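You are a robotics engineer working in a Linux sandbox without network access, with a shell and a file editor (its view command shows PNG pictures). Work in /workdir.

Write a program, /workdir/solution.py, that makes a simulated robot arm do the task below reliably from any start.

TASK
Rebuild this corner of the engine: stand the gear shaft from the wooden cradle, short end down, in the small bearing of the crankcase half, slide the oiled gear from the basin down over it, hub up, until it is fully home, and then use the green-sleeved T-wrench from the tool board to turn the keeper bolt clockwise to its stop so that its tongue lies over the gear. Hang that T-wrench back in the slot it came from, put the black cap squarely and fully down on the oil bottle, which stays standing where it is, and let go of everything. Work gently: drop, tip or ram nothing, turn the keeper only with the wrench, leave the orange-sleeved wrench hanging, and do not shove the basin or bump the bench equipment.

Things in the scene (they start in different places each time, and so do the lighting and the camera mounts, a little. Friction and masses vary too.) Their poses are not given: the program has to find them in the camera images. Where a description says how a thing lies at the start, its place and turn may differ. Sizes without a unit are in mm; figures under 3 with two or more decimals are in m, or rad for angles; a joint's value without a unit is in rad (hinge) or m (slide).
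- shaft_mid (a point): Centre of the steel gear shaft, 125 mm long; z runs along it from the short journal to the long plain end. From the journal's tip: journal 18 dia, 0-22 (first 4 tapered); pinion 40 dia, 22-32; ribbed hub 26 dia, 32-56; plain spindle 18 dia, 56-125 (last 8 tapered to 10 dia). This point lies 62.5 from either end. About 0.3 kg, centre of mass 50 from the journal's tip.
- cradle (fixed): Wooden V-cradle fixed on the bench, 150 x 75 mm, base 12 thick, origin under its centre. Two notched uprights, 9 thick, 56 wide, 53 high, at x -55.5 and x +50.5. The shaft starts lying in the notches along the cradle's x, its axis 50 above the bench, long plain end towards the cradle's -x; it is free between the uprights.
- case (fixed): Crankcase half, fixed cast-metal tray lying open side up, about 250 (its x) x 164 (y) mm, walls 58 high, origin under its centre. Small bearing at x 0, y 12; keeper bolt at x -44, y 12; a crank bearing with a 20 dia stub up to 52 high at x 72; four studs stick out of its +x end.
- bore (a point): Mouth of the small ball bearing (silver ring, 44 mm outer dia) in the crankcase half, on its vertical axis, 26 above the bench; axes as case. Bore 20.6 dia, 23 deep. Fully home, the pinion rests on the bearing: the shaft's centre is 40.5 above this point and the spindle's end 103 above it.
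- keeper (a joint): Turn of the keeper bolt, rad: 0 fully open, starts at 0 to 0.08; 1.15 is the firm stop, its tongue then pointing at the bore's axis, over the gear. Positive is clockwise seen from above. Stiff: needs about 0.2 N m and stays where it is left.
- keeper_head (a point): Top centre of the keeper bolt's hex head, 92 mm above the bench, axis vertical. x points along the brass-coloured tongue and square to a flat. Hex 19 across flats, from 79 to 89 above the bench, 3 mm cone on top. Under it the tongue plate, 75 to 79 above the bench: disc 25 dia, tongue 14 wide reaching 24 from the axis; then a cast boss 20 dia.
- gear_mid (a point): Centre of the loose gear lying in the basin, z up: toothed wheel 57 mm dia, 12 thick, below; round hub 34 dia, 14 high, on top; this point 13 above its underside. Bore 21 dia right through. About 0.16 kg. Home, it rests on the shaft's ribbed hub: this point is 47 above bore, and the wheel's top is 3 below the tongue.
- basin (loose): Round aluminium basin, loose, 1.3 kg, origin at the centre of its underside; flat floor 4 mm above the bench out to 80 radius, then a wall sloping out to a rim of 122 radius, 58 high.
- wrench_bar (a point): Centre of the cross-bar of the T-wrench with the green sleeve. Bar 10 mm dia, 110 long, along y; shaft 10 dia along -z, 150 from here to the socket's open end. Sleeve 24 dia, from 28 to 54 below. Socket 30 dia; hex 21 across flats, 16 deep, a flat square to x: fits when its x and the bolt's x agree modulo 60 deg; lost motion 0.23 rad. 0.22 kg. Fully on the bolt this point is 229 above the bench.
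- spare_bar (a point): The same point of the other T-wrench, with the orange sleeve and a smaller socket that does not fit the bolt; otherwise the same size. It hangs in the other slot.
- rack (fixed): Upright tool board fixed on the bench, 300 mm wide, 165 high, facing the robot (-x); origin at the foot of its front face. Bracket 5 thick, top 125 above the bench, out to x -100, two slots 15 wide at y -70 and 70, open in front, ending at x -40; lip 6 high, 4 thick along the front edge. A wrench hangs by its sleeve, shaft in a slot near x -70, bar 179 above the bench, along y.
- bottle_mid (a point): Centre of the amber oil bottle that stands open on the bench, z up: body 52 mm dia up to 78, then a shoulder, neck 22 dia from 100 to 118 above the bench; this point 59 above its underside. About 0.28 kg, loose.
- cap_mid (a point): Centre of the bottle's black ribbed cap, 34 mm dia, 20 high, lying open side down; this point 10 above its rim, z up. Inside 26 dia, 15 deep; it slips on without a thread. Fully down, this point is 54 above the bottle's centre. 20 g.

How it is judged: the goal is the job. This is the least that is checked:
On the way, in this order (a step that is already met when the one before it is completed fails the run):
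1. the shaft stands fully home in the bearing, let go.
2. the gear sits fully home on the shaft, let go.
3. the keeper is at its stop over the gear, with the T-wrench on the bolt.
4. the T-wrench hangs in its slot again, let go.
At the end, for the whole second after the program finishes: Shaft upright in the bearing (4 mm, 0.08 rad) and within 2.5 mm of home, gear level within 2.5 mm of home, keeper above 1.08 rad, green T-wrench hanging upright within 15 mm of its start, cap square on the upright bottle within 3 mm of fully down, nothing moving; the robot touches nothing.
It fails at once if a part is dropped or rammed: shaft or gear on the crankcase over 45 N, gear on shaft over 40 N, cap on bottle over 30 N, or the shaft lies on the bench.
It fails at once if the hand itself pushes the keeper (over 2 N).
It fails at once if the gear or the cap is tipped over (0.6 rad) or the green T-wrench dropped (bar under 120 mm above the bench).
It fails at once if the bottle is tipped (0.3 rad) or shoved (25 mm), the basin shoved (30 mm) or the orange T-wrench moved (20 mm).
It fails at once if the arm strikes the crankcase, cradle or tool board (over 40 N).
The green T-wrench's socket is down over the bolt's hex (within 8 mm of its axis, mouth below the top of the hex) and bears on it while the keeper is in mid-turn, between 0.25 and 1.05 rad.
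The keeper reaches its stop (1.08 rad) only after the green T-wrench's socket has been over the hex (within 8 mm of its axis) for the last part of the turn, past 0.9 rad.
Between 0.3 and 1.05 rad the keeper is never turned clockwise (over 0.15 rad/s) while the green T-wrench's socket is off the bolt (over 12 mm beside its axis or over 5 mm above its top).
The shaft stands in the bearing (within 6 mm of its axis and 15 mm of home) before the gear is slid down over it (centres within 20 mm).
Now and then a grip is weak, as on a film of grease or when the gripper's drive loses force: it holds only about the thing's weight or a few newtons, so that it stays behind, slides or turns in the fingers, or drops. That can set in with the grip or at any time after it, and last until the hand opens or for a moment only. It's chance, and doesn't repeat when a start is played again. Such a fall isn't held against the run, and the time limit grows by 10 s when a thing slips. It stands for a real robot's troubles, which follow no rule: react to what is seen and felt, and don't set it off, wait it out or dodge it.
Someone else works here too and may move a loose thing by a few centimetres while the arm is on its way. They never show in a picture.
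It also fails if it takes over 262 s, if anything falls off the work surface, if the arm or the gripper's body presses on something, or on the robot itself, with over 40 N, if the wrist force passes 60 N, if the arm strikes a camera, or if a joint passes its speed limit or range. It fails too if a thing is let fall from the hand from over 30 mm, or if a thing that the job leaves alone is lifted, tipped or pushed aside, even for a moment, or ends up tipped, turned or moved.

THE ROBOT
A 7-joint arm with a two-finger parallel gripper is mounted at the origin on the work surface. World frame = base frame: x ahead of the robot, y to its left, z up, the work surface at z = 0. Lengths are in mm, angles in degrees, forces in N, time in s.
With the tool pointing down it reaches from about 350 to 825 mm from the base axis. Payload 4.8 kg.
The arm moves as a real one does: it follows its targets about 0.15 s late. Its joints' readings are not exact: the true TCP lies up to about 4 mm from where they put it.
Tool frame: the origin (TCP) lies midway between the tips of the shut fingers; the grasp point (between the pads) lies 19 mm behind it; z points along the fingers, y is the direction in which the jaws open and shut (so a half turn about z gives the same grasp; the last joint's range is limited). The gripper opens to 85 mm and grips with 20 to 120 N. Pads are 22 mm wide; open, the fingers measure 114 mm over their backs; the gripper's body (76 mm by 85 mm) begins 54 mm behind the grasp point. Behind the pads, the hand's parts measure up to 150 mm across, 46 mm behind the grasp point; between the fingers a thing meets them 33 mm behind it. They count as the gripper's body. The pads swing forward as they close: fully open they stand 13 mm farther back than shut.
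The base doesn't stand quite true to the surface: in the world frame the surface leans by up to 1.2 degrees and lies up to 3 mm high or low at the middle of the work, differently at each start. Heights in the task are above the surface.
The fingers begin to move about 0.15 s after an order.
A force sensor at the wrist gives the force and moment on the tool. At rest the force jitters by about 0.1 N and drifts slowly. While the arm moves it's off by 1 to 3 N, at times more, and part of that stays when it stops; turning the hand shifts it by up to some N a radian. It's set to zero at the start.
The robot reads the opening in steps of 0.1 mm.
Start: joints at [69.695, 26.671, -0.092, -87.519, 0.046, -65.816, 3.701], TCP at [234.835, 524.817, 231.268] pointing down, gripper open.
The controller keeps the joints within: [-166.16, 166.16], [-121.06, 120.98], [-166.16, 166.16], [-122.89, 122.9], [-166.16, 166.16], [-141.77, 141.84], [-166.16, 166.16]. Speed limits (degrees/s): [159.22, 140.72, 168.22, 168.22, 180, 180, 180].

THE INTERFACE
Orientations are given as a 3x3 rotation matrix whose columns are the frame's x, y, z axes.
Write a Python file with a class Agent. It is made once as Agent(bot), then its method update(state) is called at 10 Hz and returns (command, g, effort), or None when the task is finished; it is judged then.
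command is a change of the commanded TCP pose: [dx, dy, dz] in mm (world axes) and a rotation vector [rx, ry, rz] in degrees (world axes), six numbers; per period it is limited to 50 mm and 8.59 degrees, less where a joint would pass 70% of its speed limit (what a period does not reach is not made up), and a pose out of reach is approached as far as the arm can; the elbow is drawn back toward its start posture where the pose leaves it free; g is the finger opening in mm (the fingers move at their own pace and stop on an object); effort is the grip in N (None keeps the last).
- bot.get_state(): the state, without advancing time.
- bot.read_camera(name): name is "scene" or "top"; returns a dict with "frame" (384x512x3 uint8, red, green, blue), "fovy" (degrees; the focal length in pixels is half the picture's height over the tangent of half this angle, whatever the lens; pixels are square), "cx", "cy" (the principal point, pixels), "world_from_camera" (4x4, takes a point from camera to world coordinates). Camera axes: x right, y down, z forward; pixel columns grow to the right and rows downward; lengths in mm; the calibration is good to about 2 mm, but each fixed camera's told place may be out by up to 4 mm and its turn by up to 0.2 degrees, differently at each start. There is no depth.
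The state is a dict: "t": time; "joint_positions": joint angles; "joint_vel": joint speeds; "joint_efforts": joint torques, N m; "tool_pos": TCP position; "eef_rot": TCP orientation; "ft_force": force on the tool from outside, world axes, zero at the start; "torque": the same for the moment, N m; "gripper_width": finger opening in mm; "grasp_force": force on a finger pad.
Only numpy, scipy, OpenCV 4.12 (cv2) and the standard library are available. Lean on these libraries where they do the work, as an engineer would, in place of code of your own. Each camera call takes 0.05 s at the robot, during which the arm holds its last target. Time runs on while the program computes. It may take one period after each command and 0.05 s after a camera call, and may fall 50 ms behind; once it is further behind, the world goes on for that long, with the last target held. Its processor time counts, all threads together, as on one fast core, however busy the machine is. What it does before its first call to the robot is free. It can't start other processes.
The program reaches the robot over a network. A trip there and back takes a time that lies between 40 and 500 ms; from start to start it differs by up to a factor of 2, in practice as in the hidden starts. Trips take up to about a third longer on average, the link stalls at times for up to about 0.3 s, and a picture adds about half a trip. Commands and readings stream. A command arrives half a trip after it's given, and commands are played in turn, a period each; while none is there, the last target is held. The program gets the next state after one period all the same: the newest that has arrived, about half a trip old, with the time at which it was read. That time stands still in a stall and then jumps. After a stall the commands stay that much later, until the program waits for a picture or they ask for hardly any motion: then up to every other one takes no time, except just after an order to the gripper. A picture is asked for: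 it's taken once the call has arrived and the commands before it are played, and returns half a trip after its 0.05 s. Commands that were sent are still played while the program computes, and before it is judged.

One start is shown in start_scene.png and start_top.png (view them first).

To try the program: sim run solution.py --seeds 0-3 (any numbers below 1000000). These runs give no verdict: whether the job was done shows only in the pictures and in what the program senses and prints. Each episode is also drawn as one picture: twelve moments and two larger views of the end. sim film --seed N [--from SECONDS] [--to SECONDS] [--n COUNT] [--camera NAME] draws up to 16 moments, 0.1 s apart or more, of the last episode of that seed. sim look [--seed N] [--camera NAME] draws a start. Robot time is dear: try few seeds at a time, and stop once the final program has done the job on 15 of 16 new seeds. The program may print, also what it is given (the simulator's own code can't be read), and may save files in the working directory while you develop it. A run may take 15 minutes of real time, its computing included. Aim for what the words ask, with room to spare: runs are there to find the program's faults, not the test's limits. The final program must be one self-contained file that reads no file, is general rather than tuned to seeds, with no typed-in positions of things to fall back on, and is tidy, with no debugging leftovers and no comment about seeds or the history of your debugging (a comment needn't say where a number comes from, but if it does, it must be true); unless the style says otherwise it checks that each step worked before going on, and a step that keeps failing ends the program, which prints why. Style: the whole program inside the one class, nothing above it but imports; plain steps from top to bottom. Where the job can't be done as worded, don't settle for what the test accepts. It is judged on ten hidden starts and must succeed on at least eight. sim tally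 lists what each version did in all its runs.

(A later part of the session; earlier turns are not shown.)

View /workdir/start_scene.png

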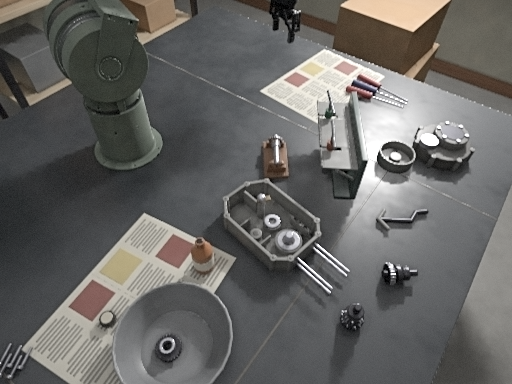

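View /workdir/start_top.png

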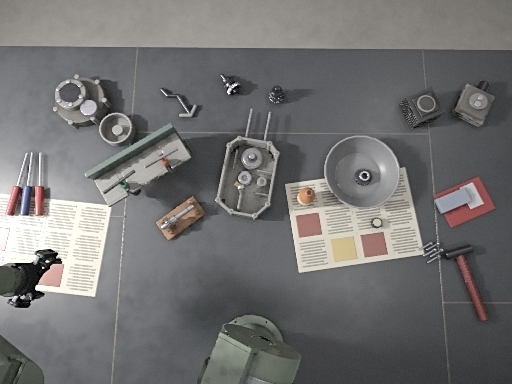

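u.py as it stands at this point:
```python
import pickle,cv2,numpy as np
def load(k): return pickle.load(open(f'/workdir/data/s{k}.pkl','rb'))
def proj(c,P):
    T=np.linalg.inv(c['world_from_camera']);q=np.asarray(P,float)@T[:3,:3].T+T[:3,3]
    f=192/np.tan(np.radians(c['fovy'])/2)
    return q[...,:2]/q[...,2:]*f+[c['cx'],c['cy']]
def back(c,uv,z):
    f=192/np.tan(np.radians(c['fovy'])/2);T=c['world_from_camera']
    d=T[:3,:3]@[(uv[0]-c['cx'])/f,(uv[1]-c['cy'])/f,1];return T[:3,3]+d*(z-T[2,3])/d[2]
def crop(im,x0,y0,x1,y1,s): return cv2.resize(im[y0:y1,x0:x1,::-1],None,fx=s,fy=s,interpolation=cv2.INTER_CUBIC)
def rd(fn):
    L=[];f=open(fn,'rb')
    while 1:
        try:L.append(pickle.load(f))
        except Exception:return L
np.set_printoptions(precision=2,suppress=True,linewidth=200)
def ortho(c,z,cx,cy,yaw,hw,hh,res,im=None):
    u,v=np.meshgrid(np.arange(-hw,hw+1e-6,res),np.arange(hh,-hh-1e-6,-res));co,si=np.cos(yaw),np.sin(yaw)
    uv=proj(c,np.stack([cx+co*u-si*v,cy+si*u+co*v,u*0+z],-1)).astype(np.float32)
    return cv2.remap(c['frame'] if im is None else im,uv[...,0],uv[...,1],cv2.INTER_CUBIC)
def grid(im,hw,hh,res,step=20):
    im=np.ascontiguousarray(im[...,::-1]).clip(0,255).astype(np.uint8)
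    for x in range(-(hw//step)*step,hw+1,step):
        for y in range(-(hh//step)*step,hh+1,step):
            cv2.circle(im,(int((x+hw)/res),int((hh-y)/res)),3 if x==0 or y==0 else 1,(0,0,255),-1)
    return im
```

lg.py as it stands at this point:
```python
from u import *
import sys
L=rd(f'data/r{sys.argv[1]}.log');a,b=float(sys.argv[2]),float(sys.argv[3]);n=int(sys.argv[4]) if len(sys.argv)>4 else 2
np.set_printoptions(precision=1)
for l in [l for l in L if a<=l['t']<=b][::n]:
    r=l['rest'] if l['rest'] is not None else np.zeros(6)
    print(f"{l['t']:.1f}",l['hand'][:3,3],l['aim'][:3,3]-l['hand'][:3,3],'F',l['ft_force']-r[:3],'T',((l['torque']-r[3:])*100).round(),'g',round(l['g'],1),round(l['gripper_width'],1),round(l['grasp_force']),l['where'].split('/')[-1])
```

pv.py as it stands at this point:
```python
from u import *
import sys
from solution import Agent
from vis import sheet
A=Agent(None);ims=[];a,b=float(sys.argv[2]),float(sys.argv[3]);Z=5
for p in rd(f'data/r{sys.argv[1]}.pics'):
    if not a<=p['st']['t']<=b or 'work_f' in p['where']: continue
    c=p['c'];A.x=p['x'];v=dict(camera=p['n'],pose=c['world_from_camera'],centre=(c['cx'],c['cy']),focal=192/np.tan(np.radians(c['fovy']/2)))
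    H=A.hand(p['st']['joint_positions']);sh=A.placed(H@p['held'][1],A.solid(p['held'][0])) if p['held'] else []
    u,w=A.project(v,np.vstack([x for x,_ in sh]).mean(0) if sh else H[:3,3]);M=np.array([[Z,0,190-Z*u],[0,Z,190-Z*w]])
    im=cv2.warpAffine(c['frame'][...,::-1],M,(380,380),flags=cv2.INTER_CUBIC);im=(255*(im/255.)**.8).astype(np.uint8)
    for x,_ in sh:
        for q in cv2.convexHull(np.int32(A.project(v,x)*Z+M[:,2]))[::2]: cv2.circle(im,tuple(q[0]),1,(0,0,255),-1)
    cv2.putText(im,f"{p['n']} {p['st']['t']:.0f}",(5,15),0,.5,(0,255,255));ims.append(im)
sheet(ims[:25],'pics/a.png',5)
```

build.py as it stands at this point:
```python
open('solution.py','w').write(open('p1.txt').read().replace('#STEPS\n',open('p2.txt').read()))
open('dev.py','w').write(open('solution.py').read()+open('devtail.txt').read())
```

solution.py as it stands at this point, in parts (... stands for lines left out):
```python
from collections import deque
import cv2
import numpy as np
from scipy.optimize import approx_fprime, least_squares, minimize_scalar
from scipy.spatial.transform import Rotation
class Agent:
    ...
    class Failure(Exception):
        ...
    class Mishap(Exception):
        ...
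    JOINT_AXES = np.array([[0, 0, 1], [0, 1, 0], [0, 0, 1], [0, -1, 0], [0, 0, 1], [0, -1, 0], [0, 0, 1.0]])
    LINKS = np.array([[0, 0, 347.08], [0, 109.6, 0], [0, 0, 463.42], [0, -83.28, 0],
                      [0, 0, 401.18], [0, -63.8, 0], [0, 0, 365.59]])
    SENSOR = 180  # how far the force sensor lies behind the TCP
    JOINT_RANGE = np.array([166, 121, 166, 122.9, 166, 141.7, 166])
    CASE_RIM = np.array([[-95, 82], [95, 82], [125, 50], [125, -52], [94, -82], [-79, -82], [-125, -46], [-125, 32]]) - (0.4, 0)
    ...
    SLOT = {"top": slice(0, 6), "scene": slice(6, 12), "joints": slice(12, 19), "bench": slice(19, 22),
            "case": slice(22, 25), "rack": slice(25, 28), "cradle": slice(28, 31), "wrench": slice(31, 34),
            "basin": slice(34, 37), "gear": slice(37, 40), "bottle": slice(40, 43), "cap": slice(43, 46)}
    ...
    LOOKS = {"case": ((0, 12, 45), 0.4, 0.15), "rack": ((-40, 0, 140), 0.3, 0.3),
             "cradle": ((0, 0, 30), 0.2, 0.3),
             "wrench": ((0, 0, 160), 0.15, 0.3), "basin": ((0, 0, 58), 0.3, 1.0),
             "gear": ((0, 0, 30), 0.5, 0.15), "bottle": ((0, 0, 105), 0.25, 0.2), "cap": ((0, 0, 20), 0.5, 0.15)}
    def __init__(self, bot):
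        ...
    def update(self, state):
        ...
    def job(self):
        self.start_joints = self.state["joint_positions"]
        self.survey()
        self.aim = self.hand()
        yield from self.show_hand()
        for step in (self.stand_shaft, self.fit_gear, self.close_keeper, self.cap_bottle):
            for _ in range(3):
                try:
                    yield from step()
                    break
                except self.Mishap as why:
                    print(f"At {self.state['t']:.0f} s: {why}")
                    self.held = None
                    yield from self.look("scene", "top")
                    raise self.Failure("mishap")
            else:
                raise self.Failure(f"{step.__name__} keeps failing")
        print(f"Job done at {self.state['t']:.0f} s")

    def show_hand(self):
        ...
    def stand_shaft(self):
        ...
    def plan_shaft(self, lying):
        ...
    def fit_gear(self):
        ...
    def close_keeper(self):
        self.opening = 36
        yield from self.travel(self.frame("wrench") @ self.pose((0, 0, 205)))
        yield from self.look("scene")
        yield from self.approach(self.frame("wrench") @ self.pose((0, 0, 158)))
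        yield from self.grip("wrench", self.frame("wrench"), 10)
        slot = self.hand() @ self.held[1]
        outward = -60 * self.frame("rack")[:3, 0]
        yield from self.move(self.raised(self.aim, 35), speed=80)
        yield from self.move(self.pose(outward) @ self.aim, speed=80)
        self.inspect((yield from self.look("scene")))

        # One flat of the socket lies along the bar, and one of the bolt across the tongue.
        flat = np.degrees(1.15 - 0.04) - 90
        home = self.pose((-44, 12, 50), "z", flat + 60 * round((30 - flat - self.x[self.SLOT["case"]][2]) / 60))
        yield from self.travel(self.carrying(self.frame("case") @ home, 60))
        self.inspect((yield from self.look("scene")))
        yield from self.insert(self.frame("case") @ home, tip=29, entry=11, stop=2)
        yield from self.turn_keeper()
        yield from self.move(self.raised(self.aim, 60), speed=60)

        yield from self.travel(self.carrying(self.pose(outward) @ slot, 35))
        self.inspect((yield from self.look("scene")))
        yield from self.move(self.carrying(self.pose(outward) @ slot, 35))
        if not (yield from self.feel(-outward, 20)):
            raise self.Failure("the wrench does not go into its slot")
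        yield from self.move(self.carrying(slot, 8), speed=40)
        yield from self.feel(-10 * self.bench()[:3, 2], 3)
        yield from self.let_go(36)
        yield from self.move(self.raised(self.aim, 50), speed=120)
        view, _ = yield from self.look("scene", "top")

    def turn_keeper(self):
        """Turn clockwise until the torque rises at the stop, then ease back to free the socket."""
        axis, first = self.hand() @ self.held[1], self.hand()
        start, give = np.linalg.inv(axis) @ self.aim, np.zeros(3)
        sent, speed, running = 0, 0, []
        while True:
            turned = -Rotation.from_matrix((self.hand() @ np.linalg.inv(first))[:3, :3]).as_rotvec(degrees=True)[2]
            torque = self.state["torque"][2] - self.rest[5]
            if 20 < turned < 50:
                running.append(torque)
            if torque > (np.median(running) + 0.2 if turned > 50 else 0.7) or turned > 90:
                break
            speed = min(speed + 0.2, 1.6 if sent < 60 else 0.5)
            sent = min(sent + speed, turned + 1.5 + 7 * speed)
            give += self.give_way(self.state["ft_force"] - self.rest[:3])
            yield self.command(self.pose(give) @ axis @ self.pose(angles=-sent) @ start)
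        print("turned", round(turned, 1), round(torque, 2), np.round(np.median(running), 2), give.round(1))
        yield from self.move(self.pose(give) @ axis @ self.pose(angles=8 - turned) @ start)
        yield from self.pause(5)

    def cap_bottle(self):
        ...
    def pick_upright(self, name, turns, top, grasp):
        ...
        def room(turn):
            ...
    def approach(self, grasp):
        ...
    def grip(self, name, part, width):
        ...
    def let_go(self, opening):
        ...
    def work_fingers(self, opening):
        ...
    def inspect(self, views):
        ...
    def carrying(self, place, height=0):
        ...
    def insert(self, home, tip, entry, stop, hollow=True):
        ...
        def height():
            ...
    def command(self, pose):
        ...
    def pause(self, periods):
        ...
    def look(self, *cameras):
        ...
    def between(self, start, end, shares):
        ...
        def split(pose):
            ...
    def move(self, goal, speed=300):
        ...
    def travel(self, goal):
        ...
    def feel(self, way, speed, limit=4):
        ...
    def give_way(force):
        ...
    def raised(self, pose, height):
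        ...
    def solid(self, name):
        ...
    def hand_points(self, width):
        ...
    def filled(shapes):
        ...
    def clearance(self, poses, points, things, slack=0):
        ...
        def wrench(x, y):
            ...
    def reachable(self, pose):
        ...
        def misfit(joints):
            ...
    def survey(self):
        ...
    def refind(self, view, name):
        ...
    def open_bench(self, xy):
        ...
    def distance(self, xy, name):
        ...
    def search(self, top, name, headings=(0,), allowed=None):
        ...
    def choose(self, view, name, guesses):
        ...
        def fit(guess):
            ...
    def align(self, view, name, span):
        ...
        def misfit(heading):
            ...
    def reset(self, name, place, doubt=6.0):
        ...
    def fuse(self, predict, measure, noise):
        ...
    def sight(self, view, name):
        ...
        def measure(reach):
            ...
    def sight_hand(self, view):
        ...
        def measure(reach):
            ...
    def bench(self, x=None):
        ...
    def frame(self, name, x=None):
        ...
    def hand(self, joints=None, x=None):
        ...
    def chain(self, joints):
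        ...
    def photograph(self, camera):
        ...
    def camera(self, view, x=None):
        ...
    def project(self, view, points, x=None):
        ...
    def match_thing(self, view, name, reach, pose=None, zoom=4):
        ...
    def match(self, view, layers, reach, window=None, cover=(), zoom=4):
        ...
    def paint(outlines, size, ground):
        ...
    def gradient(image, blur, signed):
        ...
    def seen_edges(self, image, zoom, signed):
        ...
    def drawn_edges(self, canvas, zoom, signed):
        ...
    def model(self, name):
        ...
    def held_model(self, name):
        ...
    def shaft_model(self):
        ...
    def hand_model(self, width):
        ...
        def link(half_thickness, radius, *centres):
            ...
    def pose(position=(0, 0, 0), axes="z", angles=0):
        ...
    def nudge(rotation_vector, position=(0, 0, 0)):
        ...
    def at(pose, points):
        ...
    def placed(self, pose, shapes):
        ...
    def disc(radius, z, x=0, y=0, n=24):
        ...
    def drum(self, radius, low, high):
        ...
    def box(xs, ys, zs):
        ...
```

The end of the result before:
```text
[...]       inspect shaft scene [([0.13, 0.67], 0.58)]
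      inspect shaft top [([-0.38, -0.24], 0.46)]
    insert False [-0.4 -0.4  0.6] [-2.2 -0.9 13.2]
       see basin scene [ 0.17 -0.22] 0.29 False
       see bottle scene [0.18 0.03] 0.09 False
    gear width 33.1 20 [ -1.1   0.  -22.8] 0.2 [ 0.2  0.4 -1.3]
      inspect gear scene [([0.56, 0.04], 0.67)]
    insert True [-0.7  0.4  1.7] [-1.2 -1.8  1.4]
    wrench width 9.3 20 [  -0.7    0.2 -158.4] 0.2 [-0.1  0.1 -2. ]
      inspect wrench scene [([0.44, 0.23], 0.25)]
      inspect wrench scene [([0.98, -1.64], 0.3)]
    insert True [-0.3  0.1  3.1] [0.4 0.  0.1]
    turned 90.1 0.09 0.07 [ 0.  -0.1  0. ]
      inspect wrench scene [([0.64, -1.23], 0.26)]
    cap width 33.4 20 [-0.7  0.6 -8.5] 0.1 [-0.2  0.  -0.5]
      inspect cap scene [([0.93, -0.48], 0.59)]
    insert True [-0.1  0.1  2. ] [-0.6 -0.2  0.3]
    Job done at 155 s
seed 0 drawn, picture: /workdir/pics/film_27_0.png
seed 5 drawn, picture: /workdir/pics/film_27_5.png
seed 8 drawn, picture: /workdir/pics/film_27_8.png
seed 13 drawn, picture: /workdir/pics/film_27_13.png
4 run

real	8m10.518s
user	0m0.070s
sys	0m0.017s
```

```bash
cd /workdir; cat > tl.py <<'E'
from u import *
import sys
from scipy.spatial.transform import Rotation as Ro
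L=[l for l in rd(f'data/r{sys.argv[1]}.log') if 'turn_keeper' in l['where']];np.set_printoptions(precision=1)
for l in L[::int(sys.argv[2])]:
    a=lambda H:-Ro.from_matrix(H[:3,:3]@L[0]['hand'][:3,:3].T).as_rotvec(degrees=True)[2]
    print(f"{l['t']:.1f} {a(l['hand']):.1f} {a(l['aim']):.1f}",l['hand'][:3,3]-L[0]['hand'][:3,3],l['ft_force']-l['rest'][:3],((l['torque']-l['rest'][3:])*100).round(),round(l['gripper_width'],1),round(l['grasp_force']))
E
python3 tl.py 29037 4; echo; python3 tl.py 31467 4; python3 lg.py 31467 23.5 30 2; python3 pv.py 31467 7 200
```

View /workdir/pics/a.png

```text
91.8 -0.0 0.2 [0. 0. 0.] [ 0.3 -0.1  0.1] [-7. -0. -1.] 9.4 20
92.1 0.0 3.0 [-0.  -0.  -0.2] [ 0.3 -0.2  0.2] [-6. -3. -1.] 9.4 20
92.4 0.5 8.8 [-0.2 -0.  -0.5] [ 0.2  0.1 -0. ] [-5. -2.  1.] 9.4 20
93.0 4.5 15.2 [-1.1 -2.5 -1.3] [1.  1.5 1. ] [ 44. -20.   1.] 9.4 20
93.4 10.9 21.6 [-0.3 -0.5 -0.9] [ 0.1 -1.  -0.6] [-26.  13.   0.] 9.4 20
93.8 17.2 28.0 [ 0.3 -0.1 -0.4] [-0.3 -2.1 -0.6] [-42.  25.   3.] 9.4 20
94.2 23.7 34.4 [ 0.1  0.  -0.3] [ 0.5 -2.2 -0.3] [-35.  12.  13.] 9.4 21
94.6 30.0 40.8 [-0.   0.  -0.3] [ 0.8 -2.   0. ] [-30.   9.  13.] 9.4 21
95.0 36.5 47.2 [-0.   0.  -0.3] [ 0.6 -2.2  1.3] [-26.   7.  12.] 9.4 21
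95.4 42.9 53.6 [-0.   0.  -0.3] [ 0.8 -2.3  0.5] [-18.   2.   3.] 9.4 20
95.8 49.2 60.0 [-0.1 -0.  -0.4] [ 0.3 -2.4 -0. ] [-10.  -2.  -1.] 9.4 20
96.2 55.6 58.5 [-0.1 -0.  -0.3] [ 0.7 -2.7  0.1] [-9.  1. -3.] 9.4 20
96.6 56.9 61.9 [ 0.3  2.8 -1.2] [ 0.1 -4.5  1.2] [-82.  15.  -3.] 9.4 21
97.0 60.3 63.4 [1.  0.9 0.4] [-0.1 -3.1  0.2] [-28.   8.  -2.] 9.4 20
97.4 62.2 65.4 [-0.3 -0.1 -0.4] [ 0.6 -2.6 -0.1] [-7.  0. -2.] 9.4 20
97.8 64.1 67.4 [-0.4 -0.2 -0.4] [ 0.7 -2.7 -0.1] [-5. -2. -2.] 9.4 20
98.2 66.1 69.4 [-0.4 -0.2 -0.3] [ 0.7 -2.5 -0.3] [ 2. -5. -2.] 9.4 20
98.6 68.0 71.4 [-0.1 -0.2 -0.3] [ 0.6 -2.9 -0.1] [-7. -2. -2.] 9.4 20
99.0 70.0 73.4 [-0.  -0.2 -0.3] [ 0.4 -2.7  0.2] [ 1. -5. -3.] 9.4 20
99.4 71.9 75.4 [ 0.  -0.2 -0.3] [ 0.7 -2.7  0.1] [ 5. -5. -3.] 9.4 20
99.8 74.1 77.4 [ 0.1 -0.2 -0.4] [ 0.6 -2.7 -0. ] [  8. -10.  -2.] 9.4 20
100.2 76.1 79.4 [ 0.2 -0.2 -0.3] [ 0.2 -2.6 -0.2] [ 12. -14.  -1.] 9.4 20
100.6 78.1 81.4 [ 0.2 -0.2 -0.3] [ 0.4 -2.5  0. ] [ 12. -14.   1.] 9.4 20
101.0 80.1 83.4 [ 0.3 -0.2 -0.3] [ 0.5 -2.7 -0.2] [ 12. -13.   5.] 9.4 20
101.4 82.0 85.4 [ 0.4 -0.2 -0.3] [ 0.3 -2.7  0. ] [ 12. -12.   9.] 9.4 20
101.8 84.1 87.4 [ 0.1 -0.3 -0.3] [ 0.8 -2.8 -0.9] [ 15. -27.  12.] 9.4 20
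102.2 86.0 89.4 [-0.1 -0.3 -0.3] [ 1.  -2.4 -1.8] [ 19. -42.  14.] 9.4 21
102.6 88.1 91.4 [ 0.  -0.3 -0.2] [ 0.9 -2.8 -1.8] [ 17. -34.  16.] 9.4 21
103.0 90.1 91.2 [-0.2 -0.6 -0.3] [ 1.  -2.5  1.4] [ 22. -47.  15.] 9.4 21
103.4 92.0 82.0 [-0.2 -0.5 -0.4] [ 1.1 -2.9  3.2] [ 19. -43.  18.] 9.4 22
103.8 86.4 82.0 [-0.3 -0.4 -0.6] [ 1.9 -2.6  0.9] [ 15. -58. -13.] 9.4 21

103.1 -0.0 0.2 [0. 0. 0.] [-0.1 -0.1  0. ] [-1. -0. -0.] 9.3 20
103.5 0.0 3.0 [-0.8 -0.1 -0.5] [ 0.4 -0.2  0.2] [ -9. -16.   1.] 9.3 20
103.9 2.0 8.8 [-0.9 -1.1 -0.3] [ 0.2  0.8 -0.2] [ 6. -7.  1.] 9.3 20
104.3 7.3 15.2 [-1.4 -1.  -1. ] [ 0.1  0.2 -0.4] [-4. -9.  0.] 9.3 20
104.7 13.6 21.6 [ 0.4 -0.2  0. ] [-0.8 -0.4 -0.7] [-27.  22.   1.] 9.3 20
105.1 20.0 28.0 [ 0.3 -0.1  0.1] [-0.9 -0.4 -0.1] [-28.  14.   9.] 9.3 20
105.5 26.5 34.4 [-0.  -0.   0.1] [-0.5  0.2 -0.8] [-19.   4.  21.] 9.3 21
105.9 32.6 40.8 [-0.1 -0.1  0.1] [-0.8  0.8 -0.3] [-12.   1.  21.] 9.3 21
106.3 39.1 47.2 [-0.1 -0.1  0.1] [-0.4  1.4  0.4] [-8.  1. 21.] 9.3 21
106.7 45.7 53.6 [-0.1 -0.1  0.1] [-0.1  1.2  1.1] [-4. -1. 21.] 9.3 21
107.1 52.0 60.0 [-0.  -0.1  0.1] [0.2 1.6 1.3] [-0. -4. 21.] 9.3 21
107.5 58.5 60.7 [-0.1 -0.1  0.1] [0.  2.3 1.7] [ 4. -7. 21.] 9.3 21
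107.9 60.2 62.7 [ 0.5  2.1 -0.4] [ 0.   0.1 14.3] [-71.   8.  19.] 9.3 24
108.3 62.3 64.7 [ 1.1  2.6 -0.9] [-0.3 -0.5 16.3] [-75.  15.  19.] 9.3 26
108.7 64.2 66.7 [ 1.6  2.4 -0.4] [ -0.9   0.4 -13.8] [-57.  21.  19.] 9.3 23
109.1 66.2 68.7 [0.6 0.3 1.7] [ -0.5   2.1 -16.5] [-9.  9.  4.] 9.3 20
109.5 68.2 70.7 [ 0.2 -0.2  1.4] [0.6 3.  6.3] [ 15. -13.  17.] 9.3 23
109.9 70.2 72.7 [-0.2 -0.2  1.2] [0.9 2.7 8.2] [ 13. -25.  13.] 9.3 22
110.3 72.2 74.7 [-0.3 -0.   1.1] [1.4 2.6 6.3] [  8. -29.  15.] 9.3 22
110.7 74.2 76.7 [-0.4  0.   0.9] [1.6 2.7 5.7] [  6. -35.  10.] 9.3 22
111.1 76.2 78.7 [-0.4  0.1  0.9] [1.4 2.4 1.5] [  2. -36.   9.] 9.3 21
111.5 78.2 80.7 [-0.3  0.2  1. ] [ 1.4  2.5 -2.5] [ -1. -30.   5.] 9.3 21
111.9 80.2 82.7 [-0.1  0.2  1.1] [ 1.   2.8 -1.9] [ -3. -25.   3.] 9.3 21
112.3 82.2 84.7 [-0.   0.3  1.2] [ 1.3  2.5 -0.3] [ -2. -25.   1.] 9.3 21
112.7 84.2 86.7 [-0.1  0.3  1.1] [ 1.3  3.1 -0. ] [ -1. -25.   1.] 9.3 21
113.1 86.1 88.7 [-0.   0.4  1.1] [ 1.2  2.7 -0.5] [ -1. -23.  -0.] 9.3 21
113.5 88.2 90.7 [-0.   0.4  1.1] [ 1.2  3.1 -0.2] [  2. -20.  -1.] 9.3 21
113.9 90.1 90.6 [0.1 0.4 1.1] [ 0.9  2.9 -0. ] [ -0. -14.   1.] 9.3 21
114.3 91.7 82.1 [0.1 0.3 1. ] [1.  2.9 0. ] [ -1. -10.   2.] 9.3 21
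114.7 82.9 82.1 [-0.2  0.5  1.4] [ 1.   2.9 -0.6] [ -4. -22.   1.] 9.3 21
23.6 [552.1  21.6 101.2] [-0.4 -0.4 -1.9] F [-0.2 -0.   0. ] T [0. 1. 0.] g 0 17.1 22 feel:418
23.8 [552.   21.6 100.7] [-0.3 -0.4 -2. ] F [ 0.   0.1 -0.1] T [-1.  1. -0.] g 0 17.1 22 feel:418
24.0 [552.   21.5 100.2] [-0.3 -0.3 -1.9] F [-0.1  0.   0. ] T [-0.  2. -0.] g 0 17.1 22 feel:418
24.2 [551.9  21.5  99.7] [-0.2 -0.3 -1.9] F [-0.   0.   0.1] T [-0.  0. -0.] g 0 17.1 22 feel:418
24.4 [551.9  21.4  99.2] [-0.2 -0.2 -2. ] F [-0.1  0.8  1.1] T [-6. -6.  2.] g 0 17.1 22 feel:418
24.6 [551.9  21.4  98.8] [-0.2 -0.2 -2. ] F [0.  1.5 2.9] T [-13. -15.   7.] g 0 17.1 22 feel:418
24.8 [551.9  21.4  98.3] [-0.1 -0.1  0.7] F [-0.   2.4  5. ] T [-25. -28.  14.] g 0 17.1 23 feel:412
25.0 [551.7  21.5  97.4] [-0.  -0.3  1.6] F [0.5 2.7 1.1] T [ 33. -11.  17.] g 0 17.1 22 pause:343
25.2 [551.8  21.6  97.2] [-0.1 -0.4  1.8] F [-0.1  2.1 -1.1] T [52. 10.  5.] g 0 17.1 22 pause:343
25.4 [552.   21.5  97.6] [-0.3 -0.3  1.4] F [-0.1  2.2 -1.1] T [54. 11.  7.] g 0 17.1 22 pause:343
25.6 [552.1  21.6  97.8] [-0.3 -0.4  1.9] F [-0.3  1.9 -1.1] T [52. 11.  5.] g 0 17.1 22 move:376
25.8 [552.5  21.9  99. ] [-0.8 -0.7  2.5] F [-0.1  0.8 -0.5] T [11.  4.  2.] g 0 17.1 22 move:376
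26.0 [552.1  21.6  99.8] [-0.4 -0.3  1.7] F [-0.1  0.1 -0.1] T [-0.  2. -1.] g 0 17.1 22 move:376
26.1 [552.   21.5 100.2] [-0.2 -0.2  1.3] F [ 0.1  0.  -0.1] T [ 0.  1. -1.] g 0 17.1 22 pause:343
26.4 [552.3  21.7 102.5] [-0.5 -0.4 -1. ] F [ 0.3  0.  -0.4] T [-1.  1.  1.] g 0 17.1 22 pause:343
26.6 [552.   21.6 102.4] [-0.2 -0.4 -1.4] F [ 0.1  0.1 -0.3] T [-0.  1. -1.] g 0 17.1 22 feel:418
26.8 [552.   21.6 102.5] [-0.2 -0.4 -2. ] F [ 0.1  0.1 -0.3] T [ 0.  1. -1.] g 0 17.1 22 feel:418
27.0 [552.   21.5 102.6] [-0.2 -0.3 -2.6] F [ 0.1  0.  -0.3] T [ 0.  0. -1.] g 0 17.1 22 feel:418
27.2 [552.1  21.5 102.7] [-0.3 -0.3 -2.8] F [ 0.   0.  -0.3] T [-0.  0. -2.] g 0 17.1 22 feel:418
27.4 [551.9  21.4 102.5] [-0.2 -0.1 -2.7] F [ 0.1  0.1 -0.3] T [-0.  2. -0.] g 0 17.1 22 feel:418
27.6 [551.5  20.7 101.5] [ 0.2  0.5 -2.2] F [-0.   0.  -0.3] T [1. 2. 1.] g 0 17.1 22 feel:418
27.8 [551.7  20.9 100.9] [ 0.   0.3 -2.1] F [ 0.1  0.  -0.2] T [0. 2. 0.] g 0 17.1 22 feel:418
28.0 [551.9  21.2 100.7] [-0.2 -0.  -2.4] F [ 0.2  0.  -0. ] T [-1. -1.  1.] g 0 17.1 22 feel:418
28.2 [551.6  21.2  99.8] [ 0.1  0.  -2. ] F [0.2 0.3 0.5] T [-3. -7.  4.] g 0 17.1 22 feel:418
28.4 [551.5  21.1  99.2] [ 0.2  0.1 -1.9] F [0.1 1.4 2.7] T [-13. -19.  12.] g 0 17.1 22 feel:418
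28.6 [551.6  21.2  98.8] [ 0.1  0.  -2. ] F [0.1 1.8 3.4] T [-16. -20.  10.] g 0 17.1 22 feel:418
28.8 [551.6  21.1  98.3] [0.2 0.1 1. ] F [0.2 2.9 5.8] T [-32. -37.  19.] g 0 17.1 23 pause:343
29.0 [551.6  21.2  97.6] [ 0.1 -0.   1.7] F [0.6 3.4 1.2] T [ 41. -16.  24.] g 0 17.1 22 pause:343
29.2 [551.5  21.3  97.5] [ 0.2 -0.   1.8] F [0.5 2.9 0.3] T [46. -9. 20.] g 0 17.1 22 pause:343
29.4 [551.5  21.3  97.5] [ 0.2 -0.1  1.8] F [1.1 2.9 0. ] T [ 56. -23.  32.] g 0 17.1 22 pause:343
29.6 [551.6  21.3  98.3] [ 0.2 -0.1  2.8] F [ 0.1  2.1 -1. ] T [50.  5. 11.] g 0 17.1 22 move:376
29.8 [551.6  21.   99.9] [0.2 0.8 1.9] F [ 0.   0.3 -0.2] T [ 5. -0.  1.] g 0 17.1 22 move:376
30.0 [551.5  20.7 100.4] [0.3 1.6 1.4] F [ 0.   0.1 -0.2] T [ 4. -0.  0.] g 0 17.1 22 pause:343
```

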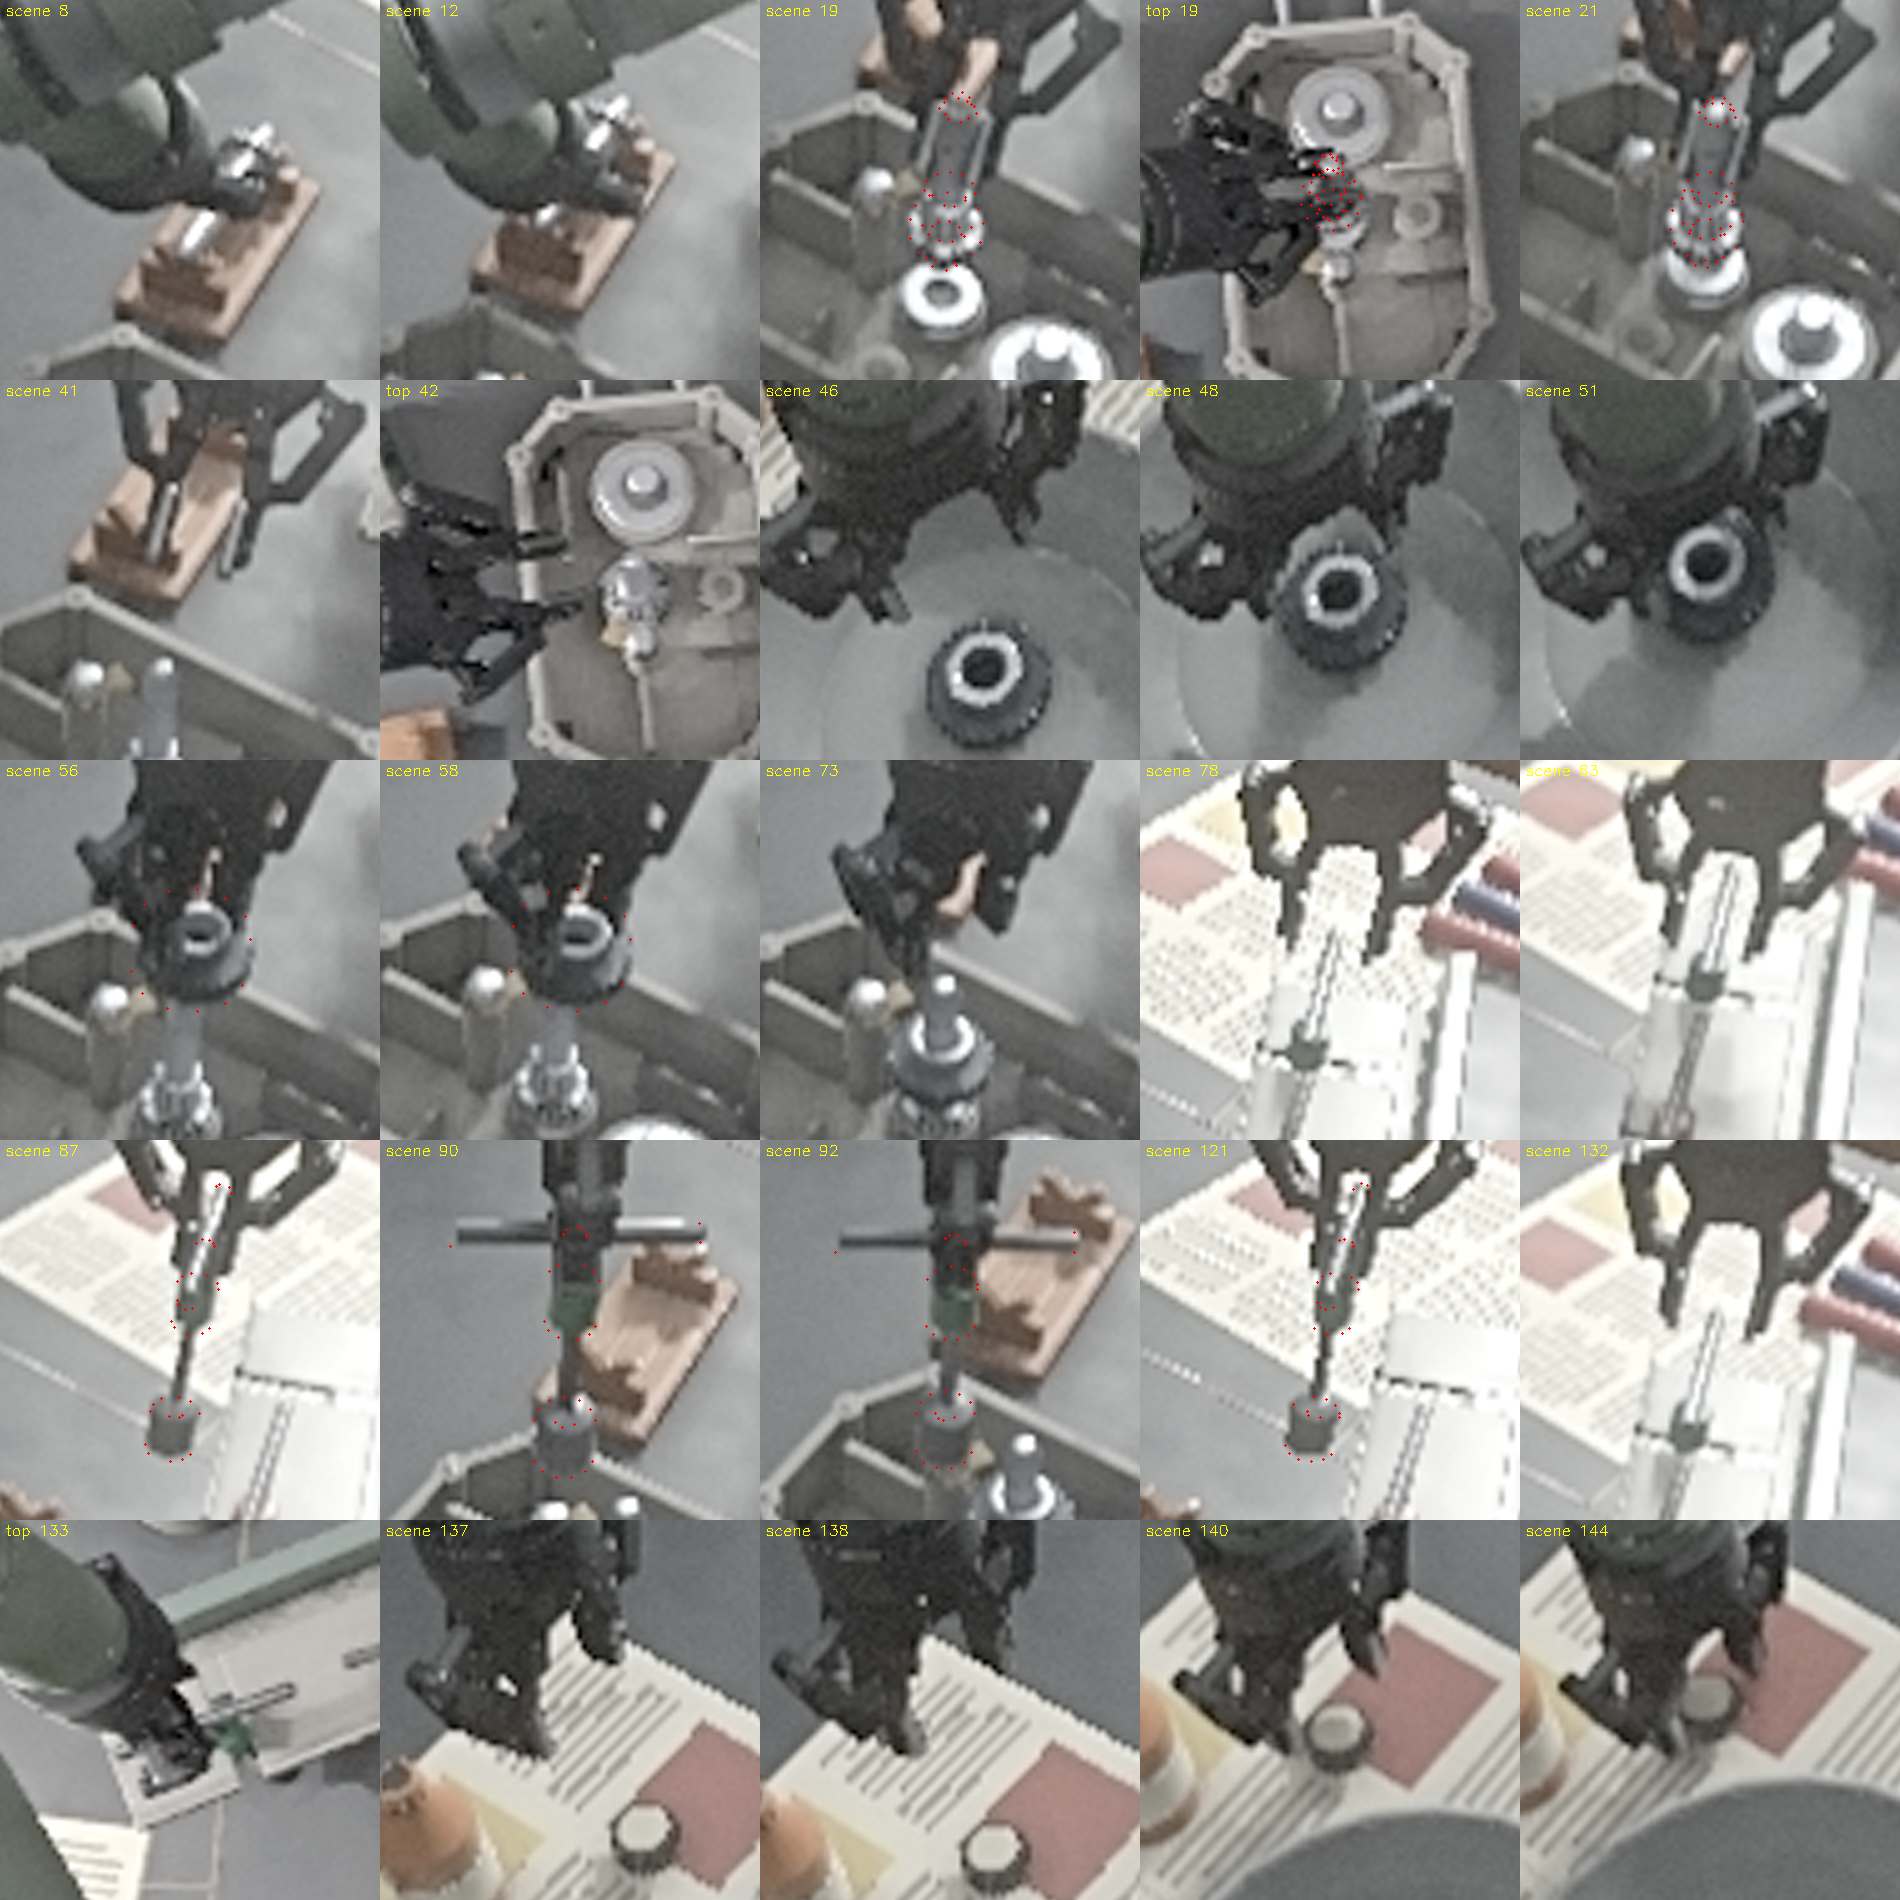

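```bash
cd /workdir; python3 - <<'E'
s=open('p2.txt').read()
s=s.replace("tip=29, entry=11, stop=2)","tip=29, entry=11, stop=-4)")
s=s.replace('''            speed = min(speed + 0.2, 1.6 if sent < 60 else 0.5)
            sent = min(sent + speed, turned + 1.5 + 7 * speed)''','''            speed = min(speed + 0.1, np.interp(sent, (55, 72), (1.4, 0.5)))
            sent = min(sent + speed, max(sent, turned + 2 + 8 * speed))''').replace("or turned > 90:","or turned > 100:")
open('p2.txt','w').write(s)
E
python3 build.py; sed 's/for step in (self.stand_shaft, self.fit_gear, self.close_keeper, self.cap_bottle)/for step in (self.close_keeper,)/' dev.py > dev2.py; sim run dev2.py --seeds 0,8;  python3 tl.py 29037 4; echo; python3 tl.py 31467 4
```

```text
seed 0: ran (75.4 s, 1.32 s of it while the program computed)
  peaks (forces smoothed over 0.04 s; joint_speed as a share of its limit): {'wrist_N': 24.15, 'joint_speed': 0.26}
  printed:
    tag 29037
    wrench width 9.3 21 [  -0.7   -0.  -159. ] 0.1 [ 2.4 -1.   1.7]
      inspect wrench scene [([0.06, -0.89], 0.42)]
      inspect wrench scene [([-0.58, -1.22], 0.18)]
    insert False [ 0.8  0.  11.7] [-0.1 -0.1  0.3]
       contact [ 4.9 -8.5 -0.1] [-0.07  0.05  0.  ]
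    insert False [-0.4 -0.9 10. ] [ 0.9 -0.3  6.1]
       contact [ 8.1 -2.1 -0. ] [-0.02 -0.04 -0.  ]
    insert False [ 2.3 -2.5  0.1] [-1.7  0.1 17.2]
    turned 100.5 0.04 0.18 [-0.7 -2.4  2.7]
      inspect wrench scene [([-0.16, -0.95], 0.41)]
    Job done at 74 s
seed 8: ran (67.33 s, 1.41 s of it while the program computed)
  peaks (forces smoothed over 0.04 s; joint_speed as a share of its limit): {'wrist_N': 24.78, 'joint_speed': 0.25}
  printed:
    tag 31467
    wrench width 9.3 21 [  -0.5    0.2 -159.8] 0.2 [1.3 0.5 2.7]
      inspect wrench scene [([-0.06, -0.44], 0.39)]
      inspect wrench scene [([-0.09, -0.68], 0.27)]
    insert False [-0.2  0.2 11.2] [ 0.3 -0.2 -0.3]
       contact [  7.9 -10.6  -0.1] [-0.08  0.07  0.  ]
    insert False [ 0.9 -2.1  0.1] [-1.3 -0.4 15.2]
    turned 100.1 0.02 0.21 [-0.   0.4  2.9]
      inspect wrench scene [([-0.26, -0.44], 0.36)]
    Job done at 66 s
seed 0 drawn, picture: /workdir/pics/film_29_0.png
seed 8 drawn, picture: /workdir/pics/film_29_8.png
2 run
42.2 -0.0 0.1 [0. 0. 0.] [-1.7  0.1 17.2] [ 3. 42. -0.] 9.3 22
42.6 -0.0 1.5 [0. 0. 0.] [-1.8  0.1 17. ] [ 3. 41. -0.] 9.3 22
43.0 0.7 4.5 [-0.3 -0.1  0. ] [-1.3  0.6 16. ] [12. 30.  5.] 9.3 22
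43.4 3.6 9.1 [-2.5 -2.8  0.3] [ 1.4  0.7 -0.6] [ 24. -39.  -2.] 9.3 20
43.8 7.3 14.7 [-1.1 -0.1  4. ] [-0.1 -1.2 -0.4] [-29.   9.  -1.] 9.3 21
44.2 13.0 20.3 [-0.7  0.2  4.2] [ 0.1 -1.8  0.8] [-47.  16.  -0.] 9.3 21
44.6 18.3 25.9 [-0.7  0.3  4.1] [ 0.  -2.7 -1.3] [-54.  15.   6.] 9.3 21
45.0 24.2 31.5 [-0.6  0.3  4.1] [ 0.1 -2.5  0.4] [-55.  13.  18.] 9.3 23
45.4 29.8 37.1 [-0.5  0.3  4.1] [-0.2 -3.3  0.3] [-58.  16.  18.] 9.3 23
45.8 35.4 42.7 [-0.4  0.3  4.1] [ 0.2 -3.5  1. ] [-60.  19.  18.] 9.3 23
46.2 41.0 48.3 [-0.4  0.3  4.1] [-0.3 -3.6  1.5] [-60.  20.  19.] 9.3 23
46.6 46.5 53.9 [-0.4  0.3  4.1] [-0.  -4.2  1.4] [-58.  23.  17.] 9.3 23
47.0 52.2 59.2 [-0.3  0.2  4.1] [-0.5 -3.9  1. ] [-55.  24.  18.] 9.3 23
47.4 57.7 63.5 [-0.2  0.1  4.1] [-0.3 -3.9  0.4] [-49.  24.  17.] 9.3 23
47.8 62.3 67.0 [-0.2  0.1  4.2] [-0.5 -3.8 -0.4] [-47.  25.  18.] 9.3 23
48.2 66.0 69.8 [-0.2  0.1  4.1] [-0.5 -4.2 -0.5] [-49.  24.  17.] 9.3 23
48.6 68.9 72.1 [-0.   1.6  3.9] [-1.1 -5.8 10.4] [-83.  39.  16.] 9.3 24
49.0 71.5 74.1 [0.4 1.9 3.5] [-1.3 -5.8 10.9] [-85.  45.   7.] 9.3 24
49.4 73.6 76.1 [1.  2.  3.4] [-2.1 -6.1  6.1] [-96.  60.  18.] 9.3 25
49.8 75.5 78.1 [0.7 0.3 4.7] [ -2.   -4.1 -21.2] [-45.  46.   9.] 9.3 21
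50.2 77.5 80.1 [ 0.1 -0.9  5.3] [-0.9 -3.2 -9. ] [-19.  26.  15.] 9.3 22
50.6 79.5 82.1 [-0.5 -1.3  4.9] [-0.4 -3.3 11. ] [-6.  5. 16.] 9.3 24
51.0 81.5 84.1 [-0.6 -1.4  4.9] [-0.2 -3.3 10.5] [-4.  3. 16.] 9.3 24
51.4 83.5 86.1 [-0.6 -1.5  5. ] [-0.1 -3.2  7.6] [-4. -1. 17.] 9.3 23
51.8 85.4 88.1 [-0.7 -1.6  5. ] [-0.1 -3.6  7.2] [-3. -3. 16.] 9.3 23
52.2 87.5 90.1 [-0.8 -1.7  5. ] [-0.2 -3.   6.4] [-1. -5. 16.] 9.3 23
52.6 89.5 92.1 [-0.4 -1.7  5. ] [-0.8 -3.5  4.9] [-3. 13. 17.] 9.3 23
53.0 91.4 94.1 [-0.4 -1.8  5.1] [-1.  -3.3  0.1] [-3. 12. 17.] 9.3 23
53.4 93.4 96.1 [-0.4 -1.9  5.2] [-1.2 -3.1 -4.5] [-0. 15. 16.] 9.3 22
53.8 95.5 98.1 [-0.4 -2.1  5.2] [-1.7 -3.6 -6.2] [-2. 20. 12.] 9.3 22
54.2 97.5 100.1 [ 0.  -2.2  5.3] [-1.6 -3.5  2. ] [  0.  28. -24.] 9.3 21
54.6 99.5 102.1 [ 0.1 -2.1  5.4] [-2.1 -3.7  1.4] [-5. 35. -5.] 9.3 21
55.0 101.5 94.0 [-0.3 -2.6  5.1] [-1.9 -3.5  9.3] [ 3. 21.  5.] 9.3 22
55.4 98.1 92.4 [-0.2 -2.4  4.9] [-1.3 -3.6  5. ] [  6.  16. -25.] 9.3 21

34.2 -0.0 0.1 [0. 0. 0.] [-1.3 -0.4 15.2] [ 2. 41.  1.] 9.3 22
34.6 0.0 1.5 [-0. -0. -0.] [-1.3 -0.3 15.2] [ 3. 41.  2.] 9.3 22
35.0 0.9 4.5 [-0. -0.  0.] [-1.1 -0.2 15.2] [ 1. 36.  6.] 9.3 22
35.4 3.6 9.1 [-1.1 -1.9  0.2] [0.7 1.3 1.7] [42. -8. -1.] 9.3 21
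35.8 7.8 14.7 [-1.2 -0.3  3.7] [ 0.4 -0.1 -0.3] [-12.   4.   2.] 9.3 20
36.2 13.4 20.3 [-1.   0.2  3.5] [-0.1 -0.8 -0.4] [-29.   3.   0.] 9.3 21
36.6 18.9 25.9 [-0.8  0.3  3.8] [-0.3 -0.7 -0.2] [-32.   8.   9.] 9.3 21
37.0 24.6 31.5 [-0.7  0.5  3.8] [-0.3 -0.6  0.3] [-32.   6.  22.] 9.3 22
37.4 30.0 37.1 [-0.7  0.5  3.8] [-0.2  0.1 -0. ] [-34.   6.  19.] 9.3 22
37.8 35.8 42.7 [-0.6  0.5  3.8] [-0.3  0.1  0.5] [-34.   7.  21.] 9.3 22
38.2 41.4 48.3 [-0.6  0.6  3.8] [-0.4 -0.2  0.5] [-34.  10.  20.] 9.3 22
38.6 47.0 53.9 [-0.5  0.6  3.8] [-0.3  0.3  1.6] [-36.  11.  21.] 9.3 22
39.0 52.5 59.2 [-0.4  0.6  3.8] [-0.4  0.1  1.4] [-36.  12.  22.] 9.3 22
39.4 58.1 63.6 [-0.4  0.7  3.8] [-0.3  0.4  1.7] [-35.  14.  21.] 9.3 22
39.8 62.5 67.1 [-0.3  0.7  3.8] [-0.5  0.7  1.7] [-36.  14.  22.] 9.3 22
40.2 65.7 69.9 [-0.4  0.7  3.8] [0.2 0.7 1.8] [-32.  13.  20.] 9.3 22
40.6 68.5 72.1 [-0.1  2.6  3.5] [ 0.1 -0.4 10.1] [-68.  19.  22.] 9.3 24
41.0 71.0 74.1 [0.3 3.4 3.2] [ 0.2 -0.3 17.3] [-77.  20.  23.] 9.3 26
41.4 73.2 76.1 [0.9 3.5 2.8] [-0.2 -0.1  8.7] [-78.  30.  10.] 9.3 25
41.8 75.0 78.1 [1.  3.7 2.8] [-0.3  0.1  1.8] [-81.  23.  22.] 9.3 25
42.2 77.2 80.1 [0.6 1.3 5.2] [ -0.8   1.2 -20.9] [-31.  22.  10.] 9.3 20
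42.6 79.1 82.1 [0.3 0.7 5.5] [ 0.4  2.1 -3.6] [-11.   9.  21.] 9.3 22
43.0 81.1 84.1 [-0.3  0.5  5.1] [1.1 2.1 8.4] [-16.  -3.  11.] 9.3 22
43.4 83.1 86.1 [-0.5  0.9  4.8] [ 0.9  1.8 11.5] [-20.  -1.  10.] 9.3 22
43.8 85.1 88.1 [-0.7  0.8  4.7] [1.1 2.3 7.2] [-15.  -1. -15.] 9.3 21
44.2 87.1 90.1 [-0.4  0.9  4.7] [1.3 2.2 6.8] [-17.   2.   8.] 9.3 21
44.6 89.1 92.1 [-0.4  0.8  4.6] [1.3 2.4 1.4] [-14.  -2.   5.] 9.3 21
45.0 91.1 94.1 [-0.2  1.1  4.6] [0.8 2.  1.5] [-24.   6.   5.] 9.3 21
45.4 93.1 96.1 [-0.   1.   4.5] [0.8 2.4 0.2] [-20.   8.   1.] 9.3 21
45.8 95.2 98.1 [0.2 1.2 5. ] [ 0.8  2.2 -0.1] [-23.  14.   3.] 9.3 21
46.2 97.1 100.1 [0.4 1.  5. ] [ 1.1  2.3 -0.5] [-17.  13.   1.] 9.3 21
46.6 99.1 102.1 [0.5 1.1 4.9] [ 0.9  2.4 -0.1] [-19.  13.   2.] 9.3 21
47.0 101.1 93.7 [0.6 1.3 4.9] [ 1.1  2.3 -0.1] [-18.  13.   2.] 9.3 21
47.4 100.3 92.1 [1.6 1.1 5.2] [ 0.5  2.5 -0.5] [-16.  36.   2.] 9.3 21
```

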